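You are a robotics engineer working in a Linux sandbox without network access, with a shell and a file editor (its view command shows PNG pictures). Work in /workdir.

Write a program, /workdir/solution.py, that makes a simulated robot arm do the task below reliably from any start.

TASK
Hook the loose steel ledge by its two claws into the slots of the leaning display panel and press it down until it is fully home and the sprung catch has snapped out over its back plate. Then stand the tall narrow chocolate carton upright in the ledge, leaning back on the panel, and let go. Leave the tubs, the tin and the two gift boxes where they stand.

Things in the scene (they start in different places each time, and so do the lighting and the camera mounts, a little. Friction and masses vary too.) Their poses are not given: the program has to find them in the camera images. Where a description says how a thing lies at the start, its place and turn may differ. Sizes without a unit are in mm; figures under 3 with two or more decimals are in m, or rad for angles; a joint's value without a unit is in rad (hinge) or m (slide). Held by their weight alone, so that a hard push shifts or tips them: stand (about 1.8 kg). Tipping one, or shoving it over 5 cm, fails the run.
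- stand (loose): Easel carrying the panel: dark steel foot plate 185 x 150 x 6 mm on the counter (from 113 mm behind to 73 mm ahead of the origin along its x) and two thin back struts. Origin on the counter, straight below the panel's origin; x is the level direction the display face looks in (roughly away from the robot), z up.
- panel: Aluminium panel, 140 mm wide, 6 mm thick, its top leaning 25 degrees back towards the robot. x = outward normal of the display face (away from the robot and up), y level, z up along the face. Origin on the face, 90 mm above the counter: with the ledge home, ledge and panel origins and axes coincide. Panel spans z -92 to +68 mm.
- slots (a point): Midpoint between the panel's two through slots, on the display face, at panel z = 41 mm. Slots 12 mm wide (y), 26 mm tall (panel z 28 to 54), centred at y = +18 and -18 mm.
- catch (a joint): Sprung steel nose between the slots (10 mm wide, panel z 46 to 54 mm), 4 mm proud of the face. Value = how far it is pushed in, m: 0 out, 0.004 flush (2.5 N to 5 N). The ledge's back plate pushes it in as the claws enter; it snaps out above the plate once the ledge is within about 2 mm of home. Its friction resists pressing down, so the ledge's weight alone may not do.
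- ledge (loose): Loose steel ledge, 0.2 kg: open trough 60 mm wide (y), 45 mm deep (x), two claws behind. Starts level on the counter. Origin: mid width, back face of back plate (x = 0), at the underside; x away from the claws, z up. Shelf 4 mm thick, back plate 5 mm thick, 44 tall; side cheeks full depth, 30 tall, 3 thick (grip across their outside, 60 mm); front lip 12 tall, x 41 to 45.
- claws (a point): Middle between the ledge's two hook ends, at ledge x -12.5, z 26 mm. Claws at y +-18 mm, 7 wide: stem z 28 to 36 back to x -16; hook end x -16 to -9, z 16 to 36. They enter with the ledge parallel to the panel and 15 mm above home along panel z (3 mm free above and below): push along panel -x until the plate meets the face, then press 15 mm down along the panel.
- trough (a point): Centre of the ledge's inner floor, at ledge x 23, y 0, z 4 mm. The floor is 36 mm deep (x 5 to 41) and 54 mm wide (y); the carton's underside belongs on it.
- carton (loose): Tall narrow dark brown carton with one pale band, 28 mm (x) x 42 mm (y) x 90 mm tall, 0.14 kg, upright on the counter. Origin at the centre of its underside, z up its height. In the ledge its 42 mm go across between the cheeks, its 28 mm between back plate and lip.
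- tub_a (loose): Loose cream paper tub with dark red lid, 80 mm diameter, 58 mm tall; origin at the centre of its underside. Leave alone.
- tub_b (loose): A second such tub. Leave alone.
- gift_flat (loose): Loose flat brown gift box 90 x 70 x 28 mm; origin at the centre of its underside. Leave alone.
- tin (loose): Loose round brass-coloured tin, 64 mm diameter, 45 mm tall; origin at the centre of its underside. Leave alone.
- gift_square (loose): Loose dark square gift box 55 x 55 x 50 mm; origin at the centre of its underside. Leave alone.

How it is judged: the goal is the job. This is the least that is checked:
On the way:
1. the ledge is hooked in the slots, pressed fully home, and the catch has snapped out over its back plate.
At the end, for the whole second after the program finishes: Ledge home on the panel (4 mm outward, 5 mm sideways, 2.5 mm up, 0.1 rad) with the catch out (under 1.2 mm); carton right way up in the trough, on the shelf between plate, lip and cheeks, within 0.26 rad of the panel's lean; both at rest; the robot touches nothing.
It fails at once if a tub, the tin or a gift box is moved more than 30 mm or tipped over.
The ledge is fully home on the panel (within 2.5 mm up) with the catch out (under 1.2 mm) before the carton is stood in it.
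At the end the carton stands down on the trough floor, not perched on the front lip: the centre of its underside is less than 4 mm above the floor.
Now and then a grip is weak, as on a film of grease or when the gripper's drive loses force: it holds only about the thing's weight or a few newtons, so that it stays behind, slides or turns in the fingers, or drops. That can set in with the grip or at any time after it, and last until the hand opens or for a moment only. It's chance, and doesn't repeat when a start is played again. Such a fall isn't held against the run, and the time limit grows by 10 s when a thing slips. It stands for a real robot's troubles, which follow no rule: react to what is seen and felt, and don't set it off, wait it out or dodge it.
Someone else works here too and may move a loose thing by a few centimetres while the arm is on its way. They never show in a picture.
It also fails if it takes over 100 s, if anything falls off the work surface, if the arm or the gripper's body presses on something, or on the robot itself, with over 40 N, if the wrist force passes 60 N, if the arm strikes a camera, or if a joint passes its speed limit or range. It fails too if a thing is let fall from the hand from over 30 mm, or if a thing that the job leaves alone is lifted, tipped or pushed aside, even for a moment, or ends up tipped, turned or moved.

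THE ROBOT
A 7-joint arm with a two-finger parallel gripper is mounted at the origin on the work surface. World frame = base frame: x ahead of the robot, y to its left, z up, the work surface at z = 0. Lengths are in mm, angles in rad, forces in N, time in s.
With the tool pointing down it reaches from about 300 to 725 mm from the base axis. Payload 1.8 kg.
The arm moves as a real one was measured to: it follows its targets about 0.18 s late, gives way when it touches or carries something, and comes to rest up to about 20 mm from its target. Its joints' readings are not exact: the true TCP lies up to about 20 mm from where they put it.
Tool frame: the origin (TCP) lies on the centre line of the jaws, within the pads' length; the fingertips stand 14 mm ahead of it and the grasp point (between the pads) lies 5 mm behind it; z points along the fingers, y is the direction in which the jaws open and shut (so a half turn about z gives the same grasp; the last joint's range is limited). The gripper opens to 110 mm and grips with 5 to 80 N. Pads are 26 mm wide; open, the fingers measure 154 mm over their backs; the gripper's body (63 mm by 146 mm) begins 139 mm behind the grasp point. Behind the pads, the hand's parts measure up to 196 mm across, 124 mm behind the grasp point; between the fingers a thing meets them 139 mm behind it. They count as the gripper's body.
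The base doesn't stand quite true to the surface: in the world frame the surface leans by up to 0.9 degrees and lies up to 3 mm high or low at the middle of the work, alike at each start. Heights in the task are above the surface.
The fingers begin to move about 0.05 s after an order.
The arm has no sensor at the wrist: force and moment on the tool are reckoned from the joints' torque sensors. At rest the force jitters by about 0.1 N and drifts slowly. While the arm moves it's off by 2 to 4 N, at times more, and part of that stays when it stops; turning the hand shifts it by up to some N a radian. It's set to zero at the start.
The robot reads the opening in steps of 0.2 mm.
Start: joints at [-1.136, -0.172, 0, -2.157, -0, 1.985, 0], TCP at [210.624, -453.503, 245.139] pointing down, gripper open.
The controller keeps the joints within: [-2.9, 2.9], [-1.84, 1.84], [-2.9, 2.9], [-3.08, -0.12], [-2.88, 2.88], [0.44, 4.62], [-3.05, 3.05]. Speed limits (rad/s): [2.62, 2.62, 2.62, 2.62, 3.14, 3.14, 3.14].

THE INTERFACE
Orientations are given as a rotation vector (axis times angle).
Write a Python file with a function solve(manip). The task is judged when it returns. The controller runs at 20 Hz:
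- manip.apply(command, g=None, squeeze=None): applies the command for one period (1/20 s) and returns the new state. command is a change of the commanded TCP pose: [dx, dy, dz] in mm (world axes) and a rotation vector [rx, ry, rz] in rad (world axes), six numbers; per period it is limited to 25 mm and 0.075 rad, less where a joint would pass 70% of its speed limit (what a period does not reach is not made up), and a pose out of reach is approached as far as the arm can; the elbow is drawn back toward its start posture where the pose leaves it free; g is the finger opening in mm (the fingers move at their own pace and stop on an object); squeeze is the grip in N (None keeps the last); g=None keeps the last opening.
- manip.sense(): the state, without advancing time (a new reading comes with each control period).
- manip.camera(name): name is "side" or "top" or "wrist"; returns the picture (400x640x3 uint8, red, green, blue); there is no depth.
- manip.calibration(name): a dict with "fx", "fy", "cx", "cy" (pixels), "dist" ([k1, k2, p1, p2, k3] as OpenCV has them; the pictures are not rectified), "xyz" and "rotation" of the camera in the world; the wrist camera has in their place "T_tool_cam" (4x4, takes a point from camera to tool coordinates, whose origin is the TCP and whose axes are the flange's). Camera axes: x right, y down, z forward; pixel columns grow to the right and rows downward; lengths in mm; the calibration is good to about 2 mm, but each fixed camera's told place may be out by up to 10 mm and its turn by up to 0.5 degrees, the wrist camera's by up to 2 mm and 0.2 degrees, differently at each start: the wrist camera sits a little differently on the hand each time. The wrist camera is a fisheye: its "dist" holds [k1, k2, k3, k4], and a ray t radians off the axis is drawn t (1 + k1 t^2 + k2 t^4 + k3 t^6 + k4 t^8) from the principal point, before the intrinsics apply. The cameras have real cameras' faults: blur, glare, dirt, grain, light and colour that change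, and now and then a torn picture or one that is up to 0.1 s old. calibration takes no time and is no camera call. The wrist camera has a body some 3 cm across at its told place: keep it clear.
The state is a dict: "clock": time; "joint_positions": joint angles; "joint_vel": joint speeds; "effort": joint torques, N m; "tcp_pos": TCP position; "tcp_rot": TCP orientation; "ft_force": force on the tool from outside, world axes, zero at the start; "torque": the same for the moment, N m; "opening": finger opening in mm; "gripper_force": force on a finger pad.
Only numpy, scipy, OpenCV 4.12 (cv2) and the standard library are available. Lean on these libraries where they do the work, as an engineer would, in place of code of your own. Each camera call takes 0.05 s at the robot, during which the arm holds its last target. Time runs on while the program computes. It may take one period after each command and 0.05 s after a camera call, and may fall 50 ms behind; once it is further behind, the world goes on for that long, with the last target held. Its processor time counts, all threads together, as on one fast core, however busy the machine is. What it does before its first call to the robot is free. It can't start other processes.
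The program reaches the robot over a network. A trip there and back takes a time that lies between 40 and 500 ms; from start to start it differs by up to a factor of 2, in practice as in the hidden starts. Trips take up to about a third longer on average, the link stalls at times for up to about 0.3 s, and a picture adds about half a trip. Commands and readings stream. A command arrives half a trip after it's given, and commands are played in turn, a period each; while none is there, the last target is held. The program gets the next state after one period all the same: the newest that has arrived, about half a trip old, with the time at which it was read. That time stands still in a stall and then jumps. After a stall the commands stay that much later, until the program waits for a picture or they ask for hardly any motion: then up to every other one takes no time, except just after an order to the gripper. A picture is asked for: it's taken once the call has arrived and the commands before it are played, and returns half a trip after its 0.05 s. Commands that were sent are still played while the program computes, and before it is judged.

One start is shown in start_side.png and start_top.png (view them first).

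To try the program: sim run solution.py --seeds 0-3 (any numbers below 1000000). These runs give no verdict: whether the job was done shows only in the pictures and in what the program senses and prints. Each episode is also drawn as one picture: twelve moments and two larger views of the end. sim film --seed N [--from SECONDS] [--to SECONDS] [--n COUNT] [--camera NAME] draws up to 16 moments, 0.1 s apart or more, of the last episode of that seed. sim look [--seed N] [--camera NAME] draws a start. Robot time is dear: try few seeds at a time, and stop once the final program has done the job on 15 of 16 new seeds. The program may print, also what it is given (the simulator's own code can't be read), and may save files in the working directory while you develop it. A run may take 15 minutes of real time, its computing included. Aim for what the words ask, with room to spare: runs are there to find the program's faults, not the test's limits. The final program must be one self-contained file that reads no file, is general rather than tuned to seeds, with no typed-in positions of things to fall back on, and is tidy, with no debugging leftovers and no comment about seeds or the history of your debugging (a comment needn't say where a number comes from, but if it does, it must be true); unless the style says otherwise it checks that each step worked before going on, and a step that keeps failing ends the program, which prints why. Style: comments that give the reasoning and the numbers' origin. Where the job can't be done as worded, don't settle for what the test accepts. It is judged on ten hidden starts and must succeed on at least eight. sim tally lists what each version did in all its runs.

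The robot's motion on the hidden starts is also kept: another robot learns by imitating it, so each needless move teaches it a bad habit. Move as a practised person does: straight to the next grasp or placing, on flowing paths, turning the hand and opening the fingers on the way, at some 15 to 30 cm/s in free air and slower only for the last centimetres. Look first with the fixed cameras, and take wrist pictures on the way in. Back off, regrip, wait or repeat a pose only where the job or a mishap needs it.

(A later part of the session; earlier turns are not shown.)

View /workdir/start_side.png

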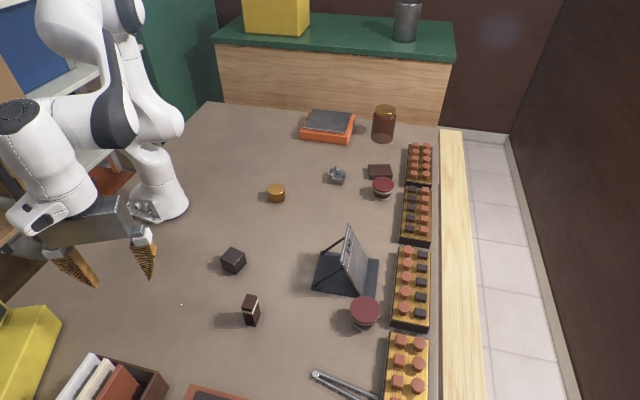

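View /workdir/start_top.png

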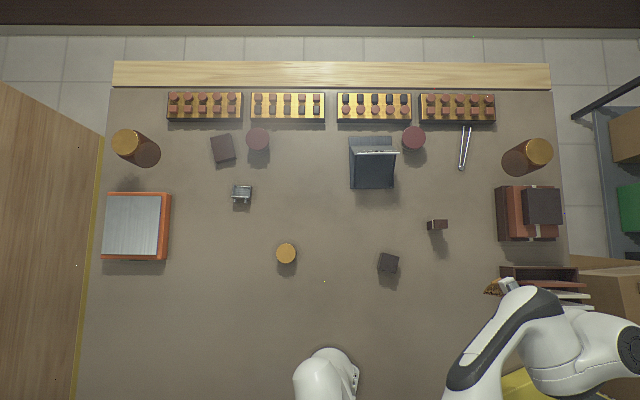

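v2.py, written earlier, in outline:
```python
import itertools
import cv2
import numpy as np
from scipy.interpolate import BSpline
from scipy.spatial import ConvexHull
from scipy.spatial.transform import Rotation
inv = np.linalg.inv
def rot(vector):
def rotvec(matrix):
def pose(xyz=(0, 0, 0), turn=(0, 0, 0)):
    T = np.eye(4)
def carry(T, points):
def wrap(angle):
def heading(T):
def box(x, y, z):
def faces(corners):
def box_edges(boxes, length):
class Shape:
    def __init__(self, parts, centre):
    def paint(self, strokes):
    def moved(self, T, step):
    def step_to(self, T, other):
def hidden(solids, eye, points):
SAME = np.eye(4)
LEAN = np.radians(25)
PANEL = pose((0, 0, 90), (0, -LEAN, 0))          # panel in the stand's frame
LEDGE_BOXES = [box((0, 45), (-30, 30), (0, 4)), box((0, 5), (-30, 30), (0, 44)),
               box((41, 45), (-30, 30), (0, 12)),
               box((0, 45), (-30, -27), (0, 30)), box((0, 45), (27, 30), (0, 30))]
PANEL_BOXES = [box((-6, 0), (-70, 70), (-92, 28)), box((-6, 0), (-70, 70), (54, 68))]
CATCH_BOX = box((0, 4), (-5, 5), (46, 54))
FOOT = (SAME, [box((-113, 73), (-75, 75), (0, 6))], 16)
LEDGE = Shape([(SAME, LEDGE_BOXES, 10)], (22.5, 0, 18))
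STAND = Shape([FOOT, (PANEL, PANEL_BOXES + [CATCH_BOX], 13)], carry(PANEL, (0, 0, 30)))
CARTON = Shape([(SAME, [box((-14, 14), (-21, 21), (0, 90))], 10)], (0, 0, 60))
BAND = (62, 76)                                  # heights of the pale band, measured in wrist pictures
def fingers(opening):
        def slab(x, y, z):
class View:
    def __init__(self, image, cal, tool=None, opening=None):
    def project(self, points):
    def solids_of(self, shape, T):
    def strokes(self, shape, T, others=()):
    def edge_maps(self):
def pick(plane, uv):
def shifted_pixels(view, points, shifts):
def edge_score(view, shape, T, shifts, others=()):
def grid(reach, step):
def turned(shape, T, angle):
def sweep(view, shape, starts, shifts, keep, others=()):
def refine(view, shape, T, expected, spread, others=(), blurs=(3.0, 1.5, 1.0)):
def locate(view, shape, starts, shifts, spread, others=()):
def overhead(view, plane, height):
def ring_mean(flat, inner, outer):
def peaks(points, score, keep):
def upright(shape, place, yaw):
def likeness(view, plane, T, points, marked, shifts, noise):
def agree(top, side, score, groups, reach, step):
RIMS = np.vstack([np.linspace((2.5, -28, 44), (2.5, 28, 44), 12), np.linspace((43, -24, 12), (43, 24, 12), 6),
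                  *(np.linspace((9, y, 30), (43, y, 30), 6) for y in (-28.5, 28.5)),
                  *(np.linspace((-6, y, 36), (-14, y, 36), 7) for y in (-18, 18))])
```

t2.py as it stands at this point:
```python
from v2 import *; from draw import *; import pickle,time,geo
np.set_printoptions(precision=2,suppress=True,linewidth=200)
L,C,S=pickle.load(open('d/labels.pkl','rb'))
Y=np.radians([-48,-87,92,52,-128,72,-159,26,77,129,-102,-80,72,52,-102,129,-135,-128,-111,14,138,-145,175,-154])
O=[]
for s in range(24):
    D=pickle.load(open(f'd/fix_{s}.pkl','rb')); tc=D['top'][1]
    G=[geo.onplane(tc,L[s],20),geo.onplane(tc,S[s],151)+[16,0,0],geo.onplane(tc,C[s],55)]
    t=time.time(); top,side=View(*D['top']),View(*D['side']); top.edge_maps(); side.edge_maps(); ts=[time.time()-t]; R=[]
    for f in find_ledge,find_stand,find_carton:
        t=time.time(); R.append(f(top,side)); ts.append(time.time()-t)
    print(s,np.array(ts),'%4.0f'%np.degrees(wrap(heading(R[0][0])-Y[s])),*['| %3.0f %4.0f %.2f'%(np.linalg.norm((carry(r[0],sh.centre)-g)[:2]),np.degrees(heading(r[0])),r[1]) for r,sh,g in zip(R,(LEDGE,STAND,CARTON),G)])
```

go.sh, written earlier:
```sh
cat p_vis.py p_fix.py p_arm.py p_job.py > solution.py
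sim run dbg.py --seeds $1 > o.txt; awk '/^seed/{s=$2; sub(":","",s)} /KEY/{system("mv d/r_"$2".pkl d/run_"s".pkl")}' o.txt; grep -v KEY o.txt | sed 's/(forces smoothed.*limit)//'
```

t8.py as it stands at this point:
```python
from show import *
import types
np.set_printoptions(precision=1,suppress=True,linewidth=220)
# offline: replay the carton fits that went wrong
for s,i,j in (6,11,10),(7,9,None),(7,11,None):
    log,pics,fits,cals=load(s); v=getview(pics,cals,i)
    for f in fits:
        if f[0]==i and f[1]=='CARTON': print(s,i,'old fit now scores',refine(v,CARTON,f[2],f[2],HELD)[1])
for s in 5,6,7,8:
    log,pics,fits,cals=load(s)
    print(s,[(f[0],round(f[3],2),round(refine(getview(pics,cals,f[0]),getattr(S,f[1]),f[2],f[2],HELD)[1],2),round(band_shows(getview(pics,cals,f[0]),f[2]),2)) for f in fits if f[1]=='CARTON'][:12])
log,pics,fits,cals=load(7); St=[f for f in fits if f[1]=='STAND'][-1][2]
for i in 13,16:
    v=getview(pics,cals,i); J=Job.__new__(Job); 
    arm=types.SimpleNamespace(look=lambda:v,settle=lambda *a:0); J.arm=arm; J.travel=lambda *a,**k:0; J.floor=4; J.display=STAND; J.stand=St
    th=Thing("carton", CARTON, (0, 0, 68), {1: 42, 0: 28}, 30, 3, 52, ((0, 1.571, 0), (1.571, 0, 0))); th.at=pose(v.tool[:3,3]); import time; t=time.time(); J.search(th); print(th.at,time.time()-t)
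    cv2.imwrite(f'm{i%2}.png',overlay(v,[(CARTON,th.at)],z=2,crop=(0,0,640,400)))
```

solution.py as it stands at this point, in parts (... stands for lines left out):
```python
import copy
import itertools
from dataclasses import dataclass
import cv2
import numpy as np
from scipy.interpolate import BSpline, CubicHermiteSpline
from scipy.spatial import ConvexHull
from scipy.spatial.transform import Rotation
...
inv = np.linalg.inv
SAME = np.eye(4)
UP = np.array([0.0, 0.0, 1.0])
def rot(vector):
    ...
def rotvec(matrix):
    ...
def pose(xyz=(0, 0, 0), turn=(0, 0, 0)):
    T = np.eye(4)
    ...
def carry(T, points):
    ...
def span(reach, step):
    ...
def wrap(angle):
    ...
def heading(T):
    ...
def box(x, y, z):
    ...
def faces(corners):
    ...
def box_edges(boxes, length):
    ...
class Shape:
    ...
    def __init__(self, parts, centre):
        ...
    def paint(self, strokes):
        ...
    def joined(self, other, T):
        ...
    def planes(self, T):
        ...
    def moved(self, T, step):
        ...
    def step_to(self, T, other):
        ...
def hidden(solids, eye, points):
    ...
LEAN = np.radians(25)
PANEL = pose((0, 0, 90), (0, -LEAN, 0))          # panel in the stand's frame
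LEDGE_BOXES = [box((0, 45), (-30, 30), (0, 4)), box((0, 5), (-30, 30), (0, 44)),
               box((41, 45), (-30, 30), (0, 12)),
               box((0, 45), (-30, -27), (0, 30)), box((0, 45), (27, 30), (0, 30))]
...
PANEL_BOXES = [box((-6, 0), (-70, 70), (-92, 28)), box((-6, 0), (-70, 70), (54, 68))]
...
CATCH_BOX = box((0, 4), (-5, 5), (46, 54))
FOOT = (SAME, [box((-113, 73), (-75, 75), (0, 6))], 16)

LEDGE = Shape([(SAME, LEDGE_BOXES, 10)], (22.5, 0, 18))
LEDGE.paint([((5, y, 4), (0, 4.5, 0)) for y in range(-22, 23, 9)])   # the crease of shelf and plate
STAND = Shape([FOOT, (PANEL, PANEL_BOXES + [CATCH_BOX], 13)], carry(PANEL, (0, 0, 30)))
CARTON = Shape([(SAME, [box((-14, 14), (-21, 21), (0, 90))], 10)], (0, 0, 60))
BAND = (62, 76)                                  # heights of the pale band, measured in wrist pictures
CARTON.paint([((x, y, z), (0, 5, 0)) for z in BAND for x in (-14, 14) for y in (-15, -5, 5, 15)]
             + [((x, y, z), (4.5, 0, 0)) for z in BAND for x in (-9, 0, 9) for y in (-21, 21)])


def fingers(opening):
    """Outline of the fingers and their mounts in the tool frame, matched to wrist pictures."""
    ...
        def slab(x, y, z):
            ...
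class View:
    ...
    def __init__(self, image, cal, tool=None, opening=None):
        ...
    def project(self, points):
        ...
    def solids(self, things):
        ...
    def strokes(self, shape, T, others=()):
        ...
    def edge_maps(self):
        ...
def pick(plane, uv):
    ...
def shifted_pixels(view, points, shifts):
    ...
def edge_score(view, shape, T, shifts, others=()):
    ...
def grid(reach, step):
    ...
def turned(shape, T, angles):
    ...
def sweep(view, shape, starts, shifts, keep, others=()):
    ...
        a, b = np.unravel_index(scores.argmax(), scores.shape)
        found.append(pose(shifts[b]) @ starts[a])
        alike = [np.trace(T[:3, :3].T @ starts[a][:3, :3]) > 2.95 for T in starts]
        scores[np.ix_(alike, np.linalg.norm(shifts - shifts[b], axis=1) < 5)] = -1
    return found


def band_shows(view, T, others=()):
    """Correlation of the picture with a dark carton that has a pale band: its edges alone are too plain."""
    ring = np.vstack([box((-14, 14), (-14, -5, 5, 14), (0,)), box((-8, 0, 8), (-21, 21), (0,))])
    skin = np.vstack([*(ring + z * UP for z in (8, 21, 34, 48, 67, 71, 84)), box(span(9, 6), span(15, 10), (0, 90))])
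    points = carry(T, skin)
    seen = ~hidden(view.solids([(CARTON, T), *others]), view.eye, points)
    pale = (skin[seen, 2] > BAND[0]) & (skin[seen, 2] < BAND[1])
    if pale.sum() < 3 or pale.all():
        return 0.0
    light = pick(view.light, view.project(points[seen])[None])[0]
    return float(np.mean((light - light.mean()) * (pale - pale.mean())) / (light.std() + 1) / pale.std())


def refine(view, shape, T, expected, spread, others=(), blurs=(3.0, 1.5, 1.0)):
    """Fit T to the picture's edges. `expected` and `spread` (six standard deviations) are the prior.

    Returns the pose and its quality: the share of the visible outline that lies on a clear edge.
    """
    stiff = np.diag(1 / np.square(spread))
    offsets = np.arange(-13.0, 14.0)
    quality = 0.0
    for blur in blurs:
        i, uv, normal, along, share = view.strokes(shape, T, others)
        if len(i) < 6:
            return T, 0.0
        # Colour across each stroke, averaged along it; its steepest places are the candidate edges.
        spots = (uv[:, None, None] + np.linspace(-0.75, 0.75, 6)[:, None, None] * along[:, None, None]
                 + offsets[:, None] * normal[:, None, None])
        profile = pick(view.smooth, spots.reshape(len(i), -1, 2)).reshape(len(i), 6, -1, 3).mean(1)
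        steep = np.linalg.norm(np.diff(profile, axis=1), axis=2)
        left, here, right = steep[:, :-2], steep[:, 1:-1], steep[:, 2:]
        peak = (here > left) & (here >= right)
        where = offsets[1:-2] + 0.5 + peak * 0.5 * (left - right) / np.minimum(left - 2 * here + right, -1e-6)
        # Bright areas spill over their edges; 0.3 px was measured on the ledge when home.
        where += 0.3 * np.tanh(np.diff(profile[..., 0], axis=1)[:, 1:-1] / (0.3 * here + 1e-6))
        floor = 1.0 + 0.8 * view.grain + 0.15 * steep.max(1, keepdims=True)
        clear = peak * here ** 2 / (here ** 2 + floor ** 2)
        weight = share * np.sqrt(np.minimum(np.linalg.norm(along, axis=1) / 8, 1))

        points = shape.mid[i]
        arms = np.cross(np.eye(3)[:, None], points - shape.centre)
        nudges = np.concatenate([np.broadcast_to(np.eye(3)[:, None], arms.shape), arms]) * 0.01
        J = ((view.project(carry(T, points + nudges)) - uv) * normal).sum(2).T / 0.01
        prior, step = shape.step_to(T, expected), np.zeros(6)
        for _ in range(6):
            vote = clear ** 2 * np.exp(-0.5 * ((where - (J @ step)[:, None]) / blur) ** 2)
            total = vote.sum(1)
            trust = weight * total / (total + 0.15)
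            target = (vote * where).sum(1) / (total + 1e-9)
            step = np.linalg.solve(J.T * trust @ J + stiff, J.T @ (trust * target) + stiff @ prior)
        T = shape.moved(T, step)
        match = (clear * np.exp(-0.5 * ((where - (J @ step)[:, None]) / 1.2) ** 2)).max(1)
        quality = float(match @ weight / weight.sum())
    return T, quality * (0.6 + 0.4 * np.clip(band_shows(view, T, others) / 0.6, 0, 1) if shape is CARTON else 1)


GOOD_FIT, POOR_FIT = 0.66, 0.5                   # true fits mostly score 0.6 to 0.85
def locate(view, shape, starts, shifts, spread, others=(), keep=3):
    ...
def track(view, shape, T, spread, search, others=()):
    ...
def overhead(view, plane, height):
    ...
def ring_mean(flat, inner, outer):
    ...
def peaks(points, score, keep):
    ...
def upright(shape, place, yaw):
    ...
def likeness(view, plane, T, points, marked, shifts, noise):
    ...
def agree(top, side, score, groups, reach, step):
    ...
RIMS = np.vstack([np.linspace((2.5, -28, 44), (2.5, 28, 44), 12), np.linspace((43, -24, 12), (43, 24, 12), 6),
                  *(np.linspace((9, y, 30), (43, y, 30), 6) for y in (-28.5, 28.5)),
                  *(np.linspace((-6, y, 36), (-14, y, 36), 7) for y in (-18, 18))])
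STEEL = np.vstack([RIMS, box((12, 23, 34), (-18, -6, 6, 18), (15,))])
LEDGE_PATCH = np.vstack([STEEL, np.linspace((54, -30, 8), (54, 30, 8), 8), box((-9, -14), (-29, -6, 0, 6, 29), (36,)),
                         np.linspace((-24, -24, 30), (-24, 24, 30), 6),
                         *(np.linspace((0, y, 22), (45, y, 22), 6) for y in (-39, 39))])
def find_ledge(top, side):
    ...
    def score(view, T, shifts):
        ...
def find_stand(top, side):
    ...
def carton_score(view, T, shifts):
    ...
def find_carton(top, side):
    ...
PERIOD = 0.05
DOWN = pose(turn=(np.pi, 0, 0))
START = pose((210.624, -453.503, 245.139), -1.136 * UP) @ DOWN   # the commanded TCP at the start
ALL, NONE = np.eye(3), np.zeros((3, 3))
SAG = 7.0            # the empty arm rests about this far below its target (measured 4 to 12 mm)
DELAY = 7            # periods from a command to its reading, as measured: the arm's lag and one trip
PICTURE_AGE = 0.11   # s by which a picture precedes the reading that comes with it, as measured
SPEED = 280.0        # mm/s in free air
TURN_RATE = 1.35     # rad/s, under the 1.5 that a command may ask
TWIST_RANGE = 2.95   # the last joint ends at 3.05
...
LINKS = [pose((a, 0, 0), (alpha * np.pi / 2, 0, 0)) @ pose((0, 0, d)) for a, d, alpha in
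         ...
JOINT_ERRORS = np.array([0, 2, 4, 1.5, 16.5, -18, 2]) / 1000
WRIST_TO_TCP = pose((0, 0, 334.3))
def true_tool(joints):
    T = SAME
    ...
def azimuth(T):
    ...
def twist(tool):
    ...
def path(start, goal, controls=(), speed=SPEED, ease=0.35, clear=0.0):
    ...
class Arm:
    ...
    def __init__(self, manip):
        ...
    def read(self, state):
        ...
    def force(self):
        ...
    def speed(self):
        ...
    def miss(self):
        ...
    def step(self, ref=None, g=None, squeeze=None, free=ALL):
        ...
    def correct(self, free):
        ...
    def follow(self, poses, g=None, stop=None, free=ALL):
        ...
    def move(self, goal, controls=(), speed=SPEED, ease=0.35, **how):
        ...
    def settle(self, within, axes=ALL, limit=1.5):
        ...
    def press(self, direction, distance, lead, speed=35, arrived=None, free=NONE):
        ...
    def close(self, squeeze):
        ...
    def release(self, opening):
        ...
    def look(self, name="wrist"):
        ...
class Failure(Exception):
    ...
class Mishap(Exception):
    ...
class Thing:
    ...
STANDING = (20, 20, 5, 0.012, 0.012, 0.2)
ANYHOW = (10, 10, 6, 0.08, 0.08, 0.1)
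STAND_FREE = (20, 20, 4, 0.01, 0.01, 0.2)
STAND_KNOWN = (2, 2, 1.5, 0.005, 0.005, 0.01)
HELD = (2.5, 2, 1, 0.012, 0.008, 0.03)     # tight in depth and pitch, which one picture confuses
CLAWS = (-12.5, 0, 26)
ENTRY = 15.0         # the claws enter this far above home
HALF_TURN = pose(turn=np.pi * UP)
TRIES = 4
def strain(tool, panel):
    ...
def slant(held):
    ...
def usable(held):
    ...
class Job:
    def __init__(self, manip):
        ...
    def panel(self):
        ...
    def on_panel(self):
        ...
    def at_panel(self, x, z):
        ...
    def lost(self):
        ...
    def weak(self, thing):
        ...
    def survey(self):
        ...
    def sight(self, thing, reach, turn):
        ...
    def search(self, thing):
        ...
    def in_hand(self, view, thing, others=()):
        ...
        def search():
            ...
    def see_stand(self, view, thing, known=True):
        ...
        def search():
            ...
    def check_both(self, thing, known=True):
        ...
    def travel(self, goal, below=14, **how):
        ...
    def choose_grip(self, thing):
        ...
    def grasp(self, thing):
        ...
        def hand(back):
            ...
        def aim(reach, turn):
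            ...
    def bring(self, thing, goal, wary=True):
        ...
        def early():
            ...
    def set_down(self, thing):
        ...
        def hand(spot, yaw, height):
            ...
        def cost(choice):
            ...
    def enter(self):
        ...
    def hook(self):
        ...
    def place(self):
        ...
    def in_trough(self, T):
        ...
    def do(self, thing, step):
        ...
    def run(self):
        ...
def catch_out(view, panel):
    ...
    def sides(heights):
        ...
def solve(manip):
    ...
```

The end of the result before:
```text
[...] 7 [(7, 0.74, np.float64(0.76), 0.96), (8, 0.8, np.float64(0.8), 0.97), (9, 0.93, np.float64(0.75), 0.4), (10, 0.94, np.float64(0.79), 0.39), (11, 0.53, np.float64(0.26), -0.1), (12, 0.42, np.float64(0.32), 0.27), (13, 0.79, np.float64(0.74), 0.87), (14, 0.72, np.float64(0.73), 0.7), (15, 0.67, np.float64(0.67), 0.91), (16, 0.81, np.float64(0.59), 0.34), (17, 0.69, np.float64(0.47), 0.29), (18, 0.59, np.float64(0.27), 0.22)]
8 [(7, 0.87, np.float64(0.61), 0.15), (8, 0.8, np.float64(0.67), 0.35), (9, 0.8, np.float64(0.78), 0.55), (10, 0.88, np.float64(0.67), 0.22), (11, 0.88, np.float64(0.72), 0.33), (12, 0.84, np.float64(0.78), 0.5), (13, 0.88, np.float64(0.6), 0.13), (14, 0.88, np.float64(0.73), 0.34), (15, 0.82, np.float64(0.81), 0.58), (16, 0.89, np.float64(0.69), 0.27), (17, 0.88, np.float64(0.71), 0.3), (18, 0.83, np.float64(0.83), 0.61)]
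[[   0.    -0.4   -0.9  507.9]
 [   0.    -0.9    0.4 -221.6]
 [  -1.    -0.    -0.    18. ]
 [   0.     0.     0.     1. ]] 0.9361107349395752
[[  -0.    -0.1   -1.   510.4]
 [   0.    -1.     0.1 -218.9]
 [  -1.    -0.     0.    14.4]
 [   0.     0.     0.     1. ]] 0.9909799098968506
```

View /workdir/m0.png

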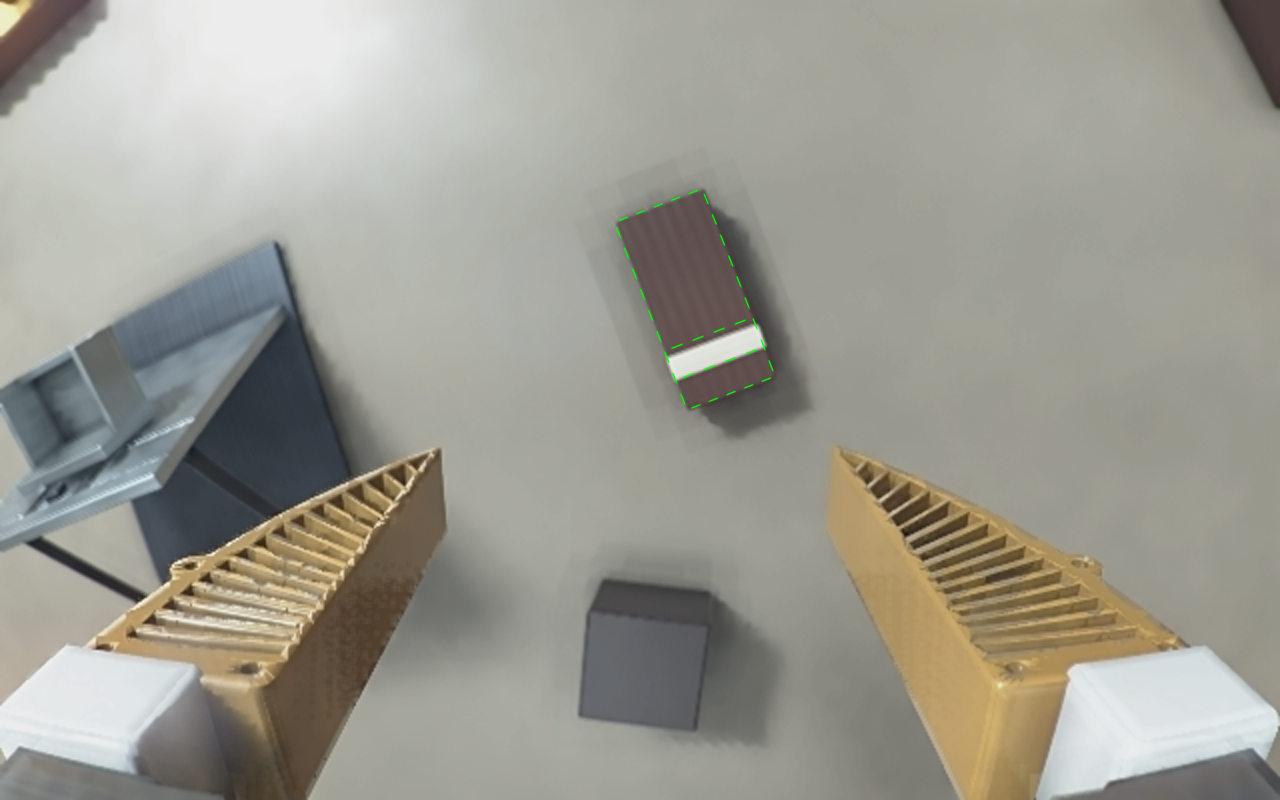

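```bash
cd /workdir; python3 - <<'E'
s=open('p_vis.py').read()
s=s.replace("BAND = (62, 76)","BAND = (64, 76)")
a=s.index('def band_shows'); b=s.index('def refine(')
s=s[:a]+'''def band_shows(view, T, others=()):
    """By what share the carton's band is paler than the card above and below it, on the best side.

    The carton's edges alone are too plain: other things fit them too.
    """
    line = span(0.7, 0.35)
    sides = [box(x, y, (56, np.mean(BAND), 83)) for x, y in
             (((-14,), 21 * line), ((14,), 21 * line), (14 * line, (-21,)), (14 * line, (21,)))]
    points = carry(T, np.vstack(sides))
    seen = ~hidden(view.solids([(CARTON, T), *others]), view.eye, points).reshape(4, -1, 3).any(2)
    below, band, above = pick(view.light, view.project(points)[None]).reshape(-1, 3).T
    share = (band - np.maximum(below, above)) / (band + 5)
    return float(np.median(share.reshape(4, -1) * seen, axis=1).max())


'''+s[b:]
s=s.replace("(0.6 + 0.4 * np.clip(band_shows(view, T, others) / 0.6, 0, 1)","(0.6 + 0.4 * min(band_shows(view, T, others) / 0.15, 1)")
open('p_vis.py','w').write(s)
E
cat p_vis.py p_fix.py p_arm.py p_job.py > solution.py; sed -i 's/round(refine(getview(pics,cals,f\[0\]),getattr(S,f\[1\]),f\[2\],f\[2\],HELD)\[1\],2)/round(float(refine(getview(pics,cals,f[0]),getattr(S,f[1]),f[2],f[2],HELD)[1]),2)/' t8.py; python3 t8.py; sed -i 's/^from v2/from solution/' t2.py; python3 t2.py | cut -c1-110;  sh go.sh 7-10
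```

```text
6 11 old fit now scores 0.4162554231028473
7 9 old fit now scores 0.5173996763183247
7 11 old fit now scores 0.2673448553772843
5 [(7, 0.91, 0.9, 0.48), (8, 0.86, 0.86, 0.65), (9, 0.84, 0.87, 0.67), (10, 0.87, 0.88, 0.59), (11, 0.86, 0.86, 0.65), (12, 0.82, 0.85, 0.66), (13, 0.88, 0.89, 0.59), (14, 0.86, 0.86, 0.6), (15, 0.83, 0.86, 0.66), (16, 0.89, 0.89, 0.55), (17, 0.86, 0.86, 0.64), (18, 0.82, 0.86, 0.67)]
6 [(7, 0.75, 0.76, 0.16), (8, 0.78, 0.79, 0.24), (9, 0.71, 0.76, 0.54), (10, 0.69, 0.73, 0.56), (11, 0.8, 0.42, 0.0), (12, 0.57, 0.34, 0.0), (13, 0.69, 0.38, 0.01), (14, 0.59, 0.34, 0.02), (15, 0.49, 0.28, 0.0), (16, 0.59, 0.31, 0.02), (17, 0.53, 0.32, 0.0), (18, 0.62, 0.28, 0.0)]
7 [(7, 0.74, 0.76, 0.49), (8, 0.8, 0.8, 0.57), (9, 0.93, 0.52, 0.0), (10, 0.94, 0.55, 0.0), (11, 0.53, 0.27, 0.0), (12, 0.42, 0.25, 0.0), (13, 0.79, 0.77, 0.61), (14, 0.72, 0.8, 0.55), (15, 0.67, 0.74, 0.57), (16, 0.81, 0.42, 0.0), (17, 0.69, 0.36, 0.0), (18, 0.59, 0.23, 0.0)]
8 [(7, 0.87, 0.87, 0.47), (8, 0.8, 0.8, 0.56), (9, 0.8, 0.83, 0.56), (10, 0.88, 0.9, 0.45), (11, 0.88, 0.89, 0.48), (12, 0.84, 0.86, 0.51), (13, 0.88, 0.89, 0.41), (14, 0.88, 0.89, 0.49), (15, 0.82, 0.85, 0.57), (16, 0.89, 0.9, 0.46), (17, 0.88, 0.89, 0.48), (18, 0.83, 0.86, 0.57)]
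[[   0.1   -0.4   -0.9  507.6]
 [   0.    -0.9    0.4 -221.6]
 [  -1.    -0.    -0.1   20.4]
 [   0.     0.     0.     1. ]] 1.2286372184753418
[[   0.    -0.1   -1.   510.5]
 [   0.    -1.     0.1 -219.2]
 [  -1.    -0.    -0.    17.8]
 [   0.     0.     0.     1. ]] 0.931682825088501
0 [0.09 0.32 0.18 0.15]    3 |   4  -45 4.62 |   8  -16 1.54 |   1  103 2.76
1 [0.06 0.32 0.19 0.17]   -3 |   4  -90 4.04 |   7   16 1.65 |   3   77 2.82
2 [0.06 0.3  0.19 0.16]   -2 |   7   90 3.82 |   4  -12 1.33 |   1   -0 2.43
3 [0.05 0.29 0.16 0.19]   -7 |   4   45 3.48 |   5    4 1.58 |   2   90 2.73
4 [0.05 0.31 0.18 0.17]    4 |   3 -124 3.35 |   5  -16 1.44 |   2   51 2.75
5 [0.05 0.3  0.16 0.16]   -4 |   7   68 3.17 |   2   -8 1.73 |   2   90 2.90
6 [0.05 0.3  0.22 0.22]    1 |   7 -158 3.49 |   2   -4 1.40 |   2   -0 2.83
7 [0.07 0.28 0.16 0.16]    8 |   4   34 4.02 |   3   -8 1.58 |   2   13 2.93
8 [0.07 0.33 0.17 0.15]   13 |  10   90 3.29 |   6    8 1.57 |   2   77 2.91
9 [0.05 0.27 0.17 0.16]    6 |   3  135 3.35 |   9    8 1.20 |   1   -0 2.73
10 [0.05 0.33 0.19 0.15]    1 |   5 -101 4.00 |   2  -12 1.47 |   0   13 2.68
11 [0.05 0.45 0.18 0.16]    1 |   4  -79 3.49 |   6  -16 1.59 |   1   51 2.80
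12 [0.05 0.29 0.17 0.17]   -4 |   4   68 4.11 |   8  -12 1.55 |   1   26 2.97
13 [0.06 0.32 0.19 0.17]   -7 |   5   45 3.49 |   6   -8 1.40 |   1   51 2.28
14 [0.06 0.35 0.21 0.18]    1 |   5 -101 3.69 |   5   12 1.56 |   4   26 2.23
15 [0.06 0.33 0.2  0.16]    6 |   3  135 2.70 |   7  -16 1.56 |   1   -0 2.73
16 [0.06 0.36 0.23 0.2 ]    0 |   1 -135 4.03 |   6   -4 1.44 |   2   64 2.84
17 [0.06 0.33 0.23 0.23]    4 |   2 -124 3.79 |   2   -4 1.65 |   1   13 2.73
18 [0.07 0.28 0.19 0.17]   -2 |   0 -113 4.05 |   2  -16 1.54 |   0   90 2.88
19 [0.05 0.33 0.19 0.16]   -3 |   5   11 3.60 |   1  -16 1.65 |   2   13 2.56
20 [0.05 0.31 0.18 0.19]   -3 |   6  135 3.19 |   2   -0 1.49 |   1   26 2.94
21 [0.06 0.3  0.25 0.17]   -1 |   2 -146 3.46 |   3  -16 1.30 |   4   51 2.64
22 [0.07 0.42 0.16 0.16]   -6 |   2  169 3.83 |   6    4 1.65 |   1   51 2.85
23 [0.05 0.31 0.19 0.25]   -4 |   3 -158 4.10 |  10  -12 1.52 |   4  116 2.92
seed 7: ran (29.41 s, 0.87 s of it while the program computed)
  peaks : {'wrist_N': 15.81, 'joint_speed': 0.44}
  printed:
          find_ledge [ 473.3 -220.5] 4.02
          find_stand [536.6  46.2] 1.58
          find_carton [560. 303.] 2.93
      3.8 2 LEDGE [ 476.7 -224.8    4.2] [ 0.2  0.1 31.1] q=0.75 108ms 
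      5.2 3 LEDGE [ 477.  -224.4    3.6] [ 0.9 -0.  31.1] q=0.78 86ms 
      9.2 4 LEDGE [571.8  42.6 170.8] [22.2 -0.2 -6.8] q=0.70 11ms held [-18.3   0.6  20.6] -0.3
      9.3 4 STAND [541.2  48.3   6.7] [ 0.3  0.3 -9.6] q=0.84 75ms rel [60.1  0.3 53.5] [0.8 2.4 2.8]
     11.3 5 LEDGE [559.7  45.7 120.1] [22.8  0.3 -9. ] q=0.73 18ms held [-18.5   0.5  21.4] -0.5
     11.3 5 STAND [542.   48.2   6.9] [ 0.4  0.3 -9.7] q=0.81 12ms rel [26.6  1.2 13. ] [0.2 1.9 0.6]
     14.8 6 LEDGE [542.8  46.9  94.9] [24.8 -0.7 -9.1] q=0.68 19ms held [-18.3   0.6  21.9] -0.8
     14.8 6 STAND [542.2  48.    6.7] [ 0.4  0.4 -9.8] q=0.78 16ms rel [ 0.6 -0.4 -2.2] [-0.7 -0.3  1.1]
          catch_out True
     17.6 7 CARTON [566.6 303.6   9. ] [ 0.6  0.  12.9] q=0.72 107ms 
     19.0 8 CARTON [566.6 304.2   9.4] [ 0.6  0.2 12.6] q=0.79 45ms 
     23.2 9 CARTON [552.8  43.9 169. ] [23.1 -0.4 -9. ] q=0.71 16ms held [-0.  -0.6 70.3] -1.1
     23.2 9 STAND [541.9  47.6   6.4] [ 0.2  0.3 -9.8] q=0.72 22ms rel [41.4 -0.8 60.7] [-0.3  1.4  1.1]
     26.4 10 CARTON [559.1  45.  107.3] [22.8  0.  -9.2] q=0.79 10ms held [-0.7 -0.7 70.1] -0.6
     26.4 10 STAND [542.5  48.1   5.7] [-0.1  0.3 -9.6] q=0.73 22ms rel [20.   0.4  3.5] [-0.1  1.5  0.5]
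     28.1 11 CARTON [556.7  45.1 107.4] [22.3  0.3 -9.5] q=0.79 15ms 
    Done: the ledge is home and the carton stands in it.
seed 8: ran (32.57 s, 0.89 s of it while the program computed)
  peaks : {'wrist_N': 13.79, 'joint_speed': 0.42}; upsets: ['ledge was moved 16 mm at 4.3 s']
  printed:
          find_ledge [520.  273.5] 3.29
          find_stand [596.6  45.8] 1.57
          find_carton [ 407. -324.] 2.91
      5.5 2 LEDGE [533.2 288.3   8.4] [-0.2 -0.1 80.9] q=0.86 105ms 
      6.9 3 LEDGE [532.4 288.6   9.5] [-0.2 -0.1 81. ] q=0.78 71ms 
     10.9 4 LEDGE [637.6  49.1 169.6] [22.8 -0.4  9. ] q=0.78 19ms held [-19.2   0.2  21.3] -1.1
     11.0 4 STAND [600.4  48.7   7.8] [0.3 0.1 9.4] q=0.87 93ms rel [64.4 -5.3 48.9] [-0.6  1.8 -0.1]
     12.9 5 LEDGE [614.8  51.7 121.6] [23.   0.1  9. ] q=0.74 20ms held [-19.2   0.1  21.4] -1.2
     12.9 5 STAND [601.   49.    8.1] [0.5 0.  9.8] q=0.85 18ms rel [23.5  0.4 14.9] [-0.2  1.8 -0.7]
     15.7 6 LEDGE [600.1  50.8  97.1] [24.1  0.5  9.5] q=0.72 16ms held [-19.3  -0.2  20.8] -0.9
     15.7 6 STAND [601.3  49.5   7.9] [0.6 0.  9.8] q=0.75 17ms rel [-0.4  1.5 -0.7] [ 0.3  0.8 -0.5]
          catch_out True
     19.2 7 CARTON [ 408.5 -326.4    4.3] [ 0.2 -0.  78.5] q=0.82 151ms 
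     20.5 8 CARTON [ 409.4 -326.3    2.8] [ 0.3 -0.3 78.2] q=0.85 66ms 
     25.8 9 CARTON [609.6  51.9 173.3] [23.1  0.4 10.6] q=0.75 12ms held [-1.1  2.5 69.6] 0.2
     25.8 9 STAND [601.3  48.6   7.3] [0.6 0.  9.8] q=0.78 17ms rel [41.6  2.  64.3] [0.7 1.9 0.6]
     29.4 10 CARTON [617.5  50.7 107.6] [24.   0.1 10.4] q=0.67 14ms held [-0.7  2.7 69.4] -0.1
     29.4 10 STAND [601.9  49.2   7. ] [0.7 0.2 9.7] q=0.73 19ms rel [19.7 -0.8  2.3] [0.3 0.9 0.6]
     31.2 11 CARTON [616.   50.1 107.6] [23.5  0.2  9.3] q=0.72 11ms 
    Done: the ledge is home and the carton stands in it.
seed 9: ran (32.96 s, 1.12 s of it while the program computed)
  peaks : {'wrist_N': 12.41, 'joint_speed': 0.41}; upsets: ['ledge was moved 22 mm at 4.6 s']
  printed:
          find_ledge [531.9 376.1] 3.35
          find_stand [568.6  85.8] 1.20
          find_carton [ 408. -379.] 2.73
      5.7 2 LEDGE [506.9 361.6   7.5] [  0.1  -0.  133.3] q=0.77 112ms 
      7.1 3 LEDGE [507.  361.8   8.6] [  0.2  -0.2 133.6] q=0.80 90ms 
     11.8 4 LEDGE [608.4  86.8 170.1] [22.4 -0.6  8.8] q=0.77 21ms held [-20.4   2.2  22.4] -0.4
     11.9 4 STAND [560.7  78.8   7.9] [0.  0.1 9.3] q=0.80 97ms rel [74.4  0.5 45. ] [-0.9  2.  -0.1]
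     13.8 5 LEDGE [577.6  81.6 119.4] [22.5 -0.1  8.9] q=0.77 13ms held [-20.4   2.2  22.4] -0.4
     13.8 5 STAND [561.4  79.4   8.5] [0.3 0.2 9.2] q=0.79 13ms rel [24.1 -0.1 11.7] [-0.4  2.1 -0.1]
     16.7 6 LEDGE [561.6  78.7  96.1] [23.7  0.2  9.4] q=0.70 20ms held [-20.6   2.4  22.4] 0.1
     16.7 6 STAND [561.5  80.1   8.2] [0.4 0.3 9.2] q=0.74 18ms rel [-0.4 -0.9 -2.1] [-0.   1.   0.2]
          catch_out True
     20.3 7 CARTON [ 401.6 -392.5    3.6] [ 0.7  0.  -4.8] q=0.87 101ms 
     21.9 8 CARTON [ 401.  -392.9    1.9] [ 0.5 -0.3 -4.6] q=0.80 46ms 
     26.9 9 CARTON [570.9  78.1 173. ] [23.   0.6 11.3] q=0.78 14ms held [ 1.   1.6 67.6] -1.2
     26.9 9 STAND [562.3  79.8   7. ] [0.4 0.2 9.1] q=0.75 24ms rel [40.6 -2.3 64.9] [1.2 1.8 1.8]
     29.8 10 CARTON [579.5  80.4 106.6] [23.1 -0.   9.6] q=0.77 16ms held [ 0.7  1.9 67.7] -1.0
     29.8 10 STAND [562.7  79.7   6.1] [0.2 0.2 9.3] q=0.74 26ms rel [19.8 -1.7  2.3] [-0.1  1.4  0.4]
     31.6 11 CARTON [578.3  80.1 106.7] [23.4  0.   9.4] q=0.74 12ms 
    Done: the ledge is home and the carton stands in it.
seed 10: ran (29.29 s, 0.71 s of it while the program computed)
  peaks : {'wrist_N': 10.27, 'joint_speed': 0.31}
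  printed:
          find_ledge [ 566.4 -273.9] 4.00
          find_stand [632.4   1.4] 1.47
          find_carton [487. 257.] 2.68
      3.5 2 LEDGE [ 573.9 -278.8    4.2] [  -0.5   -0.  -103.5] q=0.78 99ms 
      5.2 3 LEDGE [ 577.1 -279.1    6.6] [  -0.2   -0.1 -103.4] q=0.74 89ms 
      9.7 4 LEDGE [675.1  -4.3 167. ] [ 23.   -0.1 -12.1] q=0.70 13ms held [-20.   -1.2  21. ] -0.0
      9.7 4 STAND [639.2   1.2   7.1] [  0.3   0.3 -12.3] q=0.85 62ms rel [63.   3.  47.5] [-0.2  1.6  0.3]
     11.4 5 LEDGE [653.1  -2.1 120.8] [ 22.9  -0.1 -11.7] q=0.70 17ms held [-20.1  -1.2  21.1] 0.0
     11.4 5 STAND [640.    1.2   7.3] [  0.5   0.4 -12.5] q=0.76 17ms rel [23.1  0.4 15. ] [-0.2  2.   0.9]
     14.4 6 LEDGE [638.4  -1.   96.4] [ 24.   -0.  -12.2] q=0.67 16ms held [-20.2  -1.2  20.6] 0.3
     14.4 6 STAND [639.4   1.7   6.7] [  0.4   0.5 -12.4] q=0.79 17ms rel [ 0.  -2.1 -0.4] [-0.3  0.6  0.4]
          catch_out True
     17.2 7 CARTON [489.4 256.9   5.7] [ 0.9 -0.  14.4] q=0.86 87ms 
     18.6 8 CARTON [489.5 257.5   5. ] [ 0.9  0.3 14.4] q=0.85 65ms 
     22.9 9 CARTON [648.4  -3.8 168.6] [ 22.7   0.2 -12.1] q=0.80 15ms held [ 0.7 -0.9 69.9] -0.8
     22.9 9 STAND [639.7   1.5   5.8] [  0.6   0.4 -12.4] q=0.68 23ms rel [40.9 -2.1 61.2] [-0.1  2.3  0.4]
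     26.0 10 CARTON [656.7  -4.9 105.9] [ 23.7  -0.1 -11.8] q=0.72 10ms held [ 0.7 -0.8 70. ] -0.7
     26.0 10 STAND [640.1   1.7   4.4] [  0.    0.4 -12.4] q=0.76 17ms rel [20.8 -2.2  2.9] [-0.2  0.6  0.7]
     27.9 11 CARTON [655.9  -5.1 105.7] [ 24.1   0.7 -12.6] q=0.74 14ms 
    Done: the ledge is home and the carton stands in it.
seed 7 drawn, picture: /workdir/pics/film_45_7.png
seed 8 drawn, picture: /workdir/pics/film_45_8.png
seed 9 drawn, picture: /workdir/pics/film_45_9.png
seed 10 drawn, picture: /workdir/pics/film_45_10.png
4 run
```

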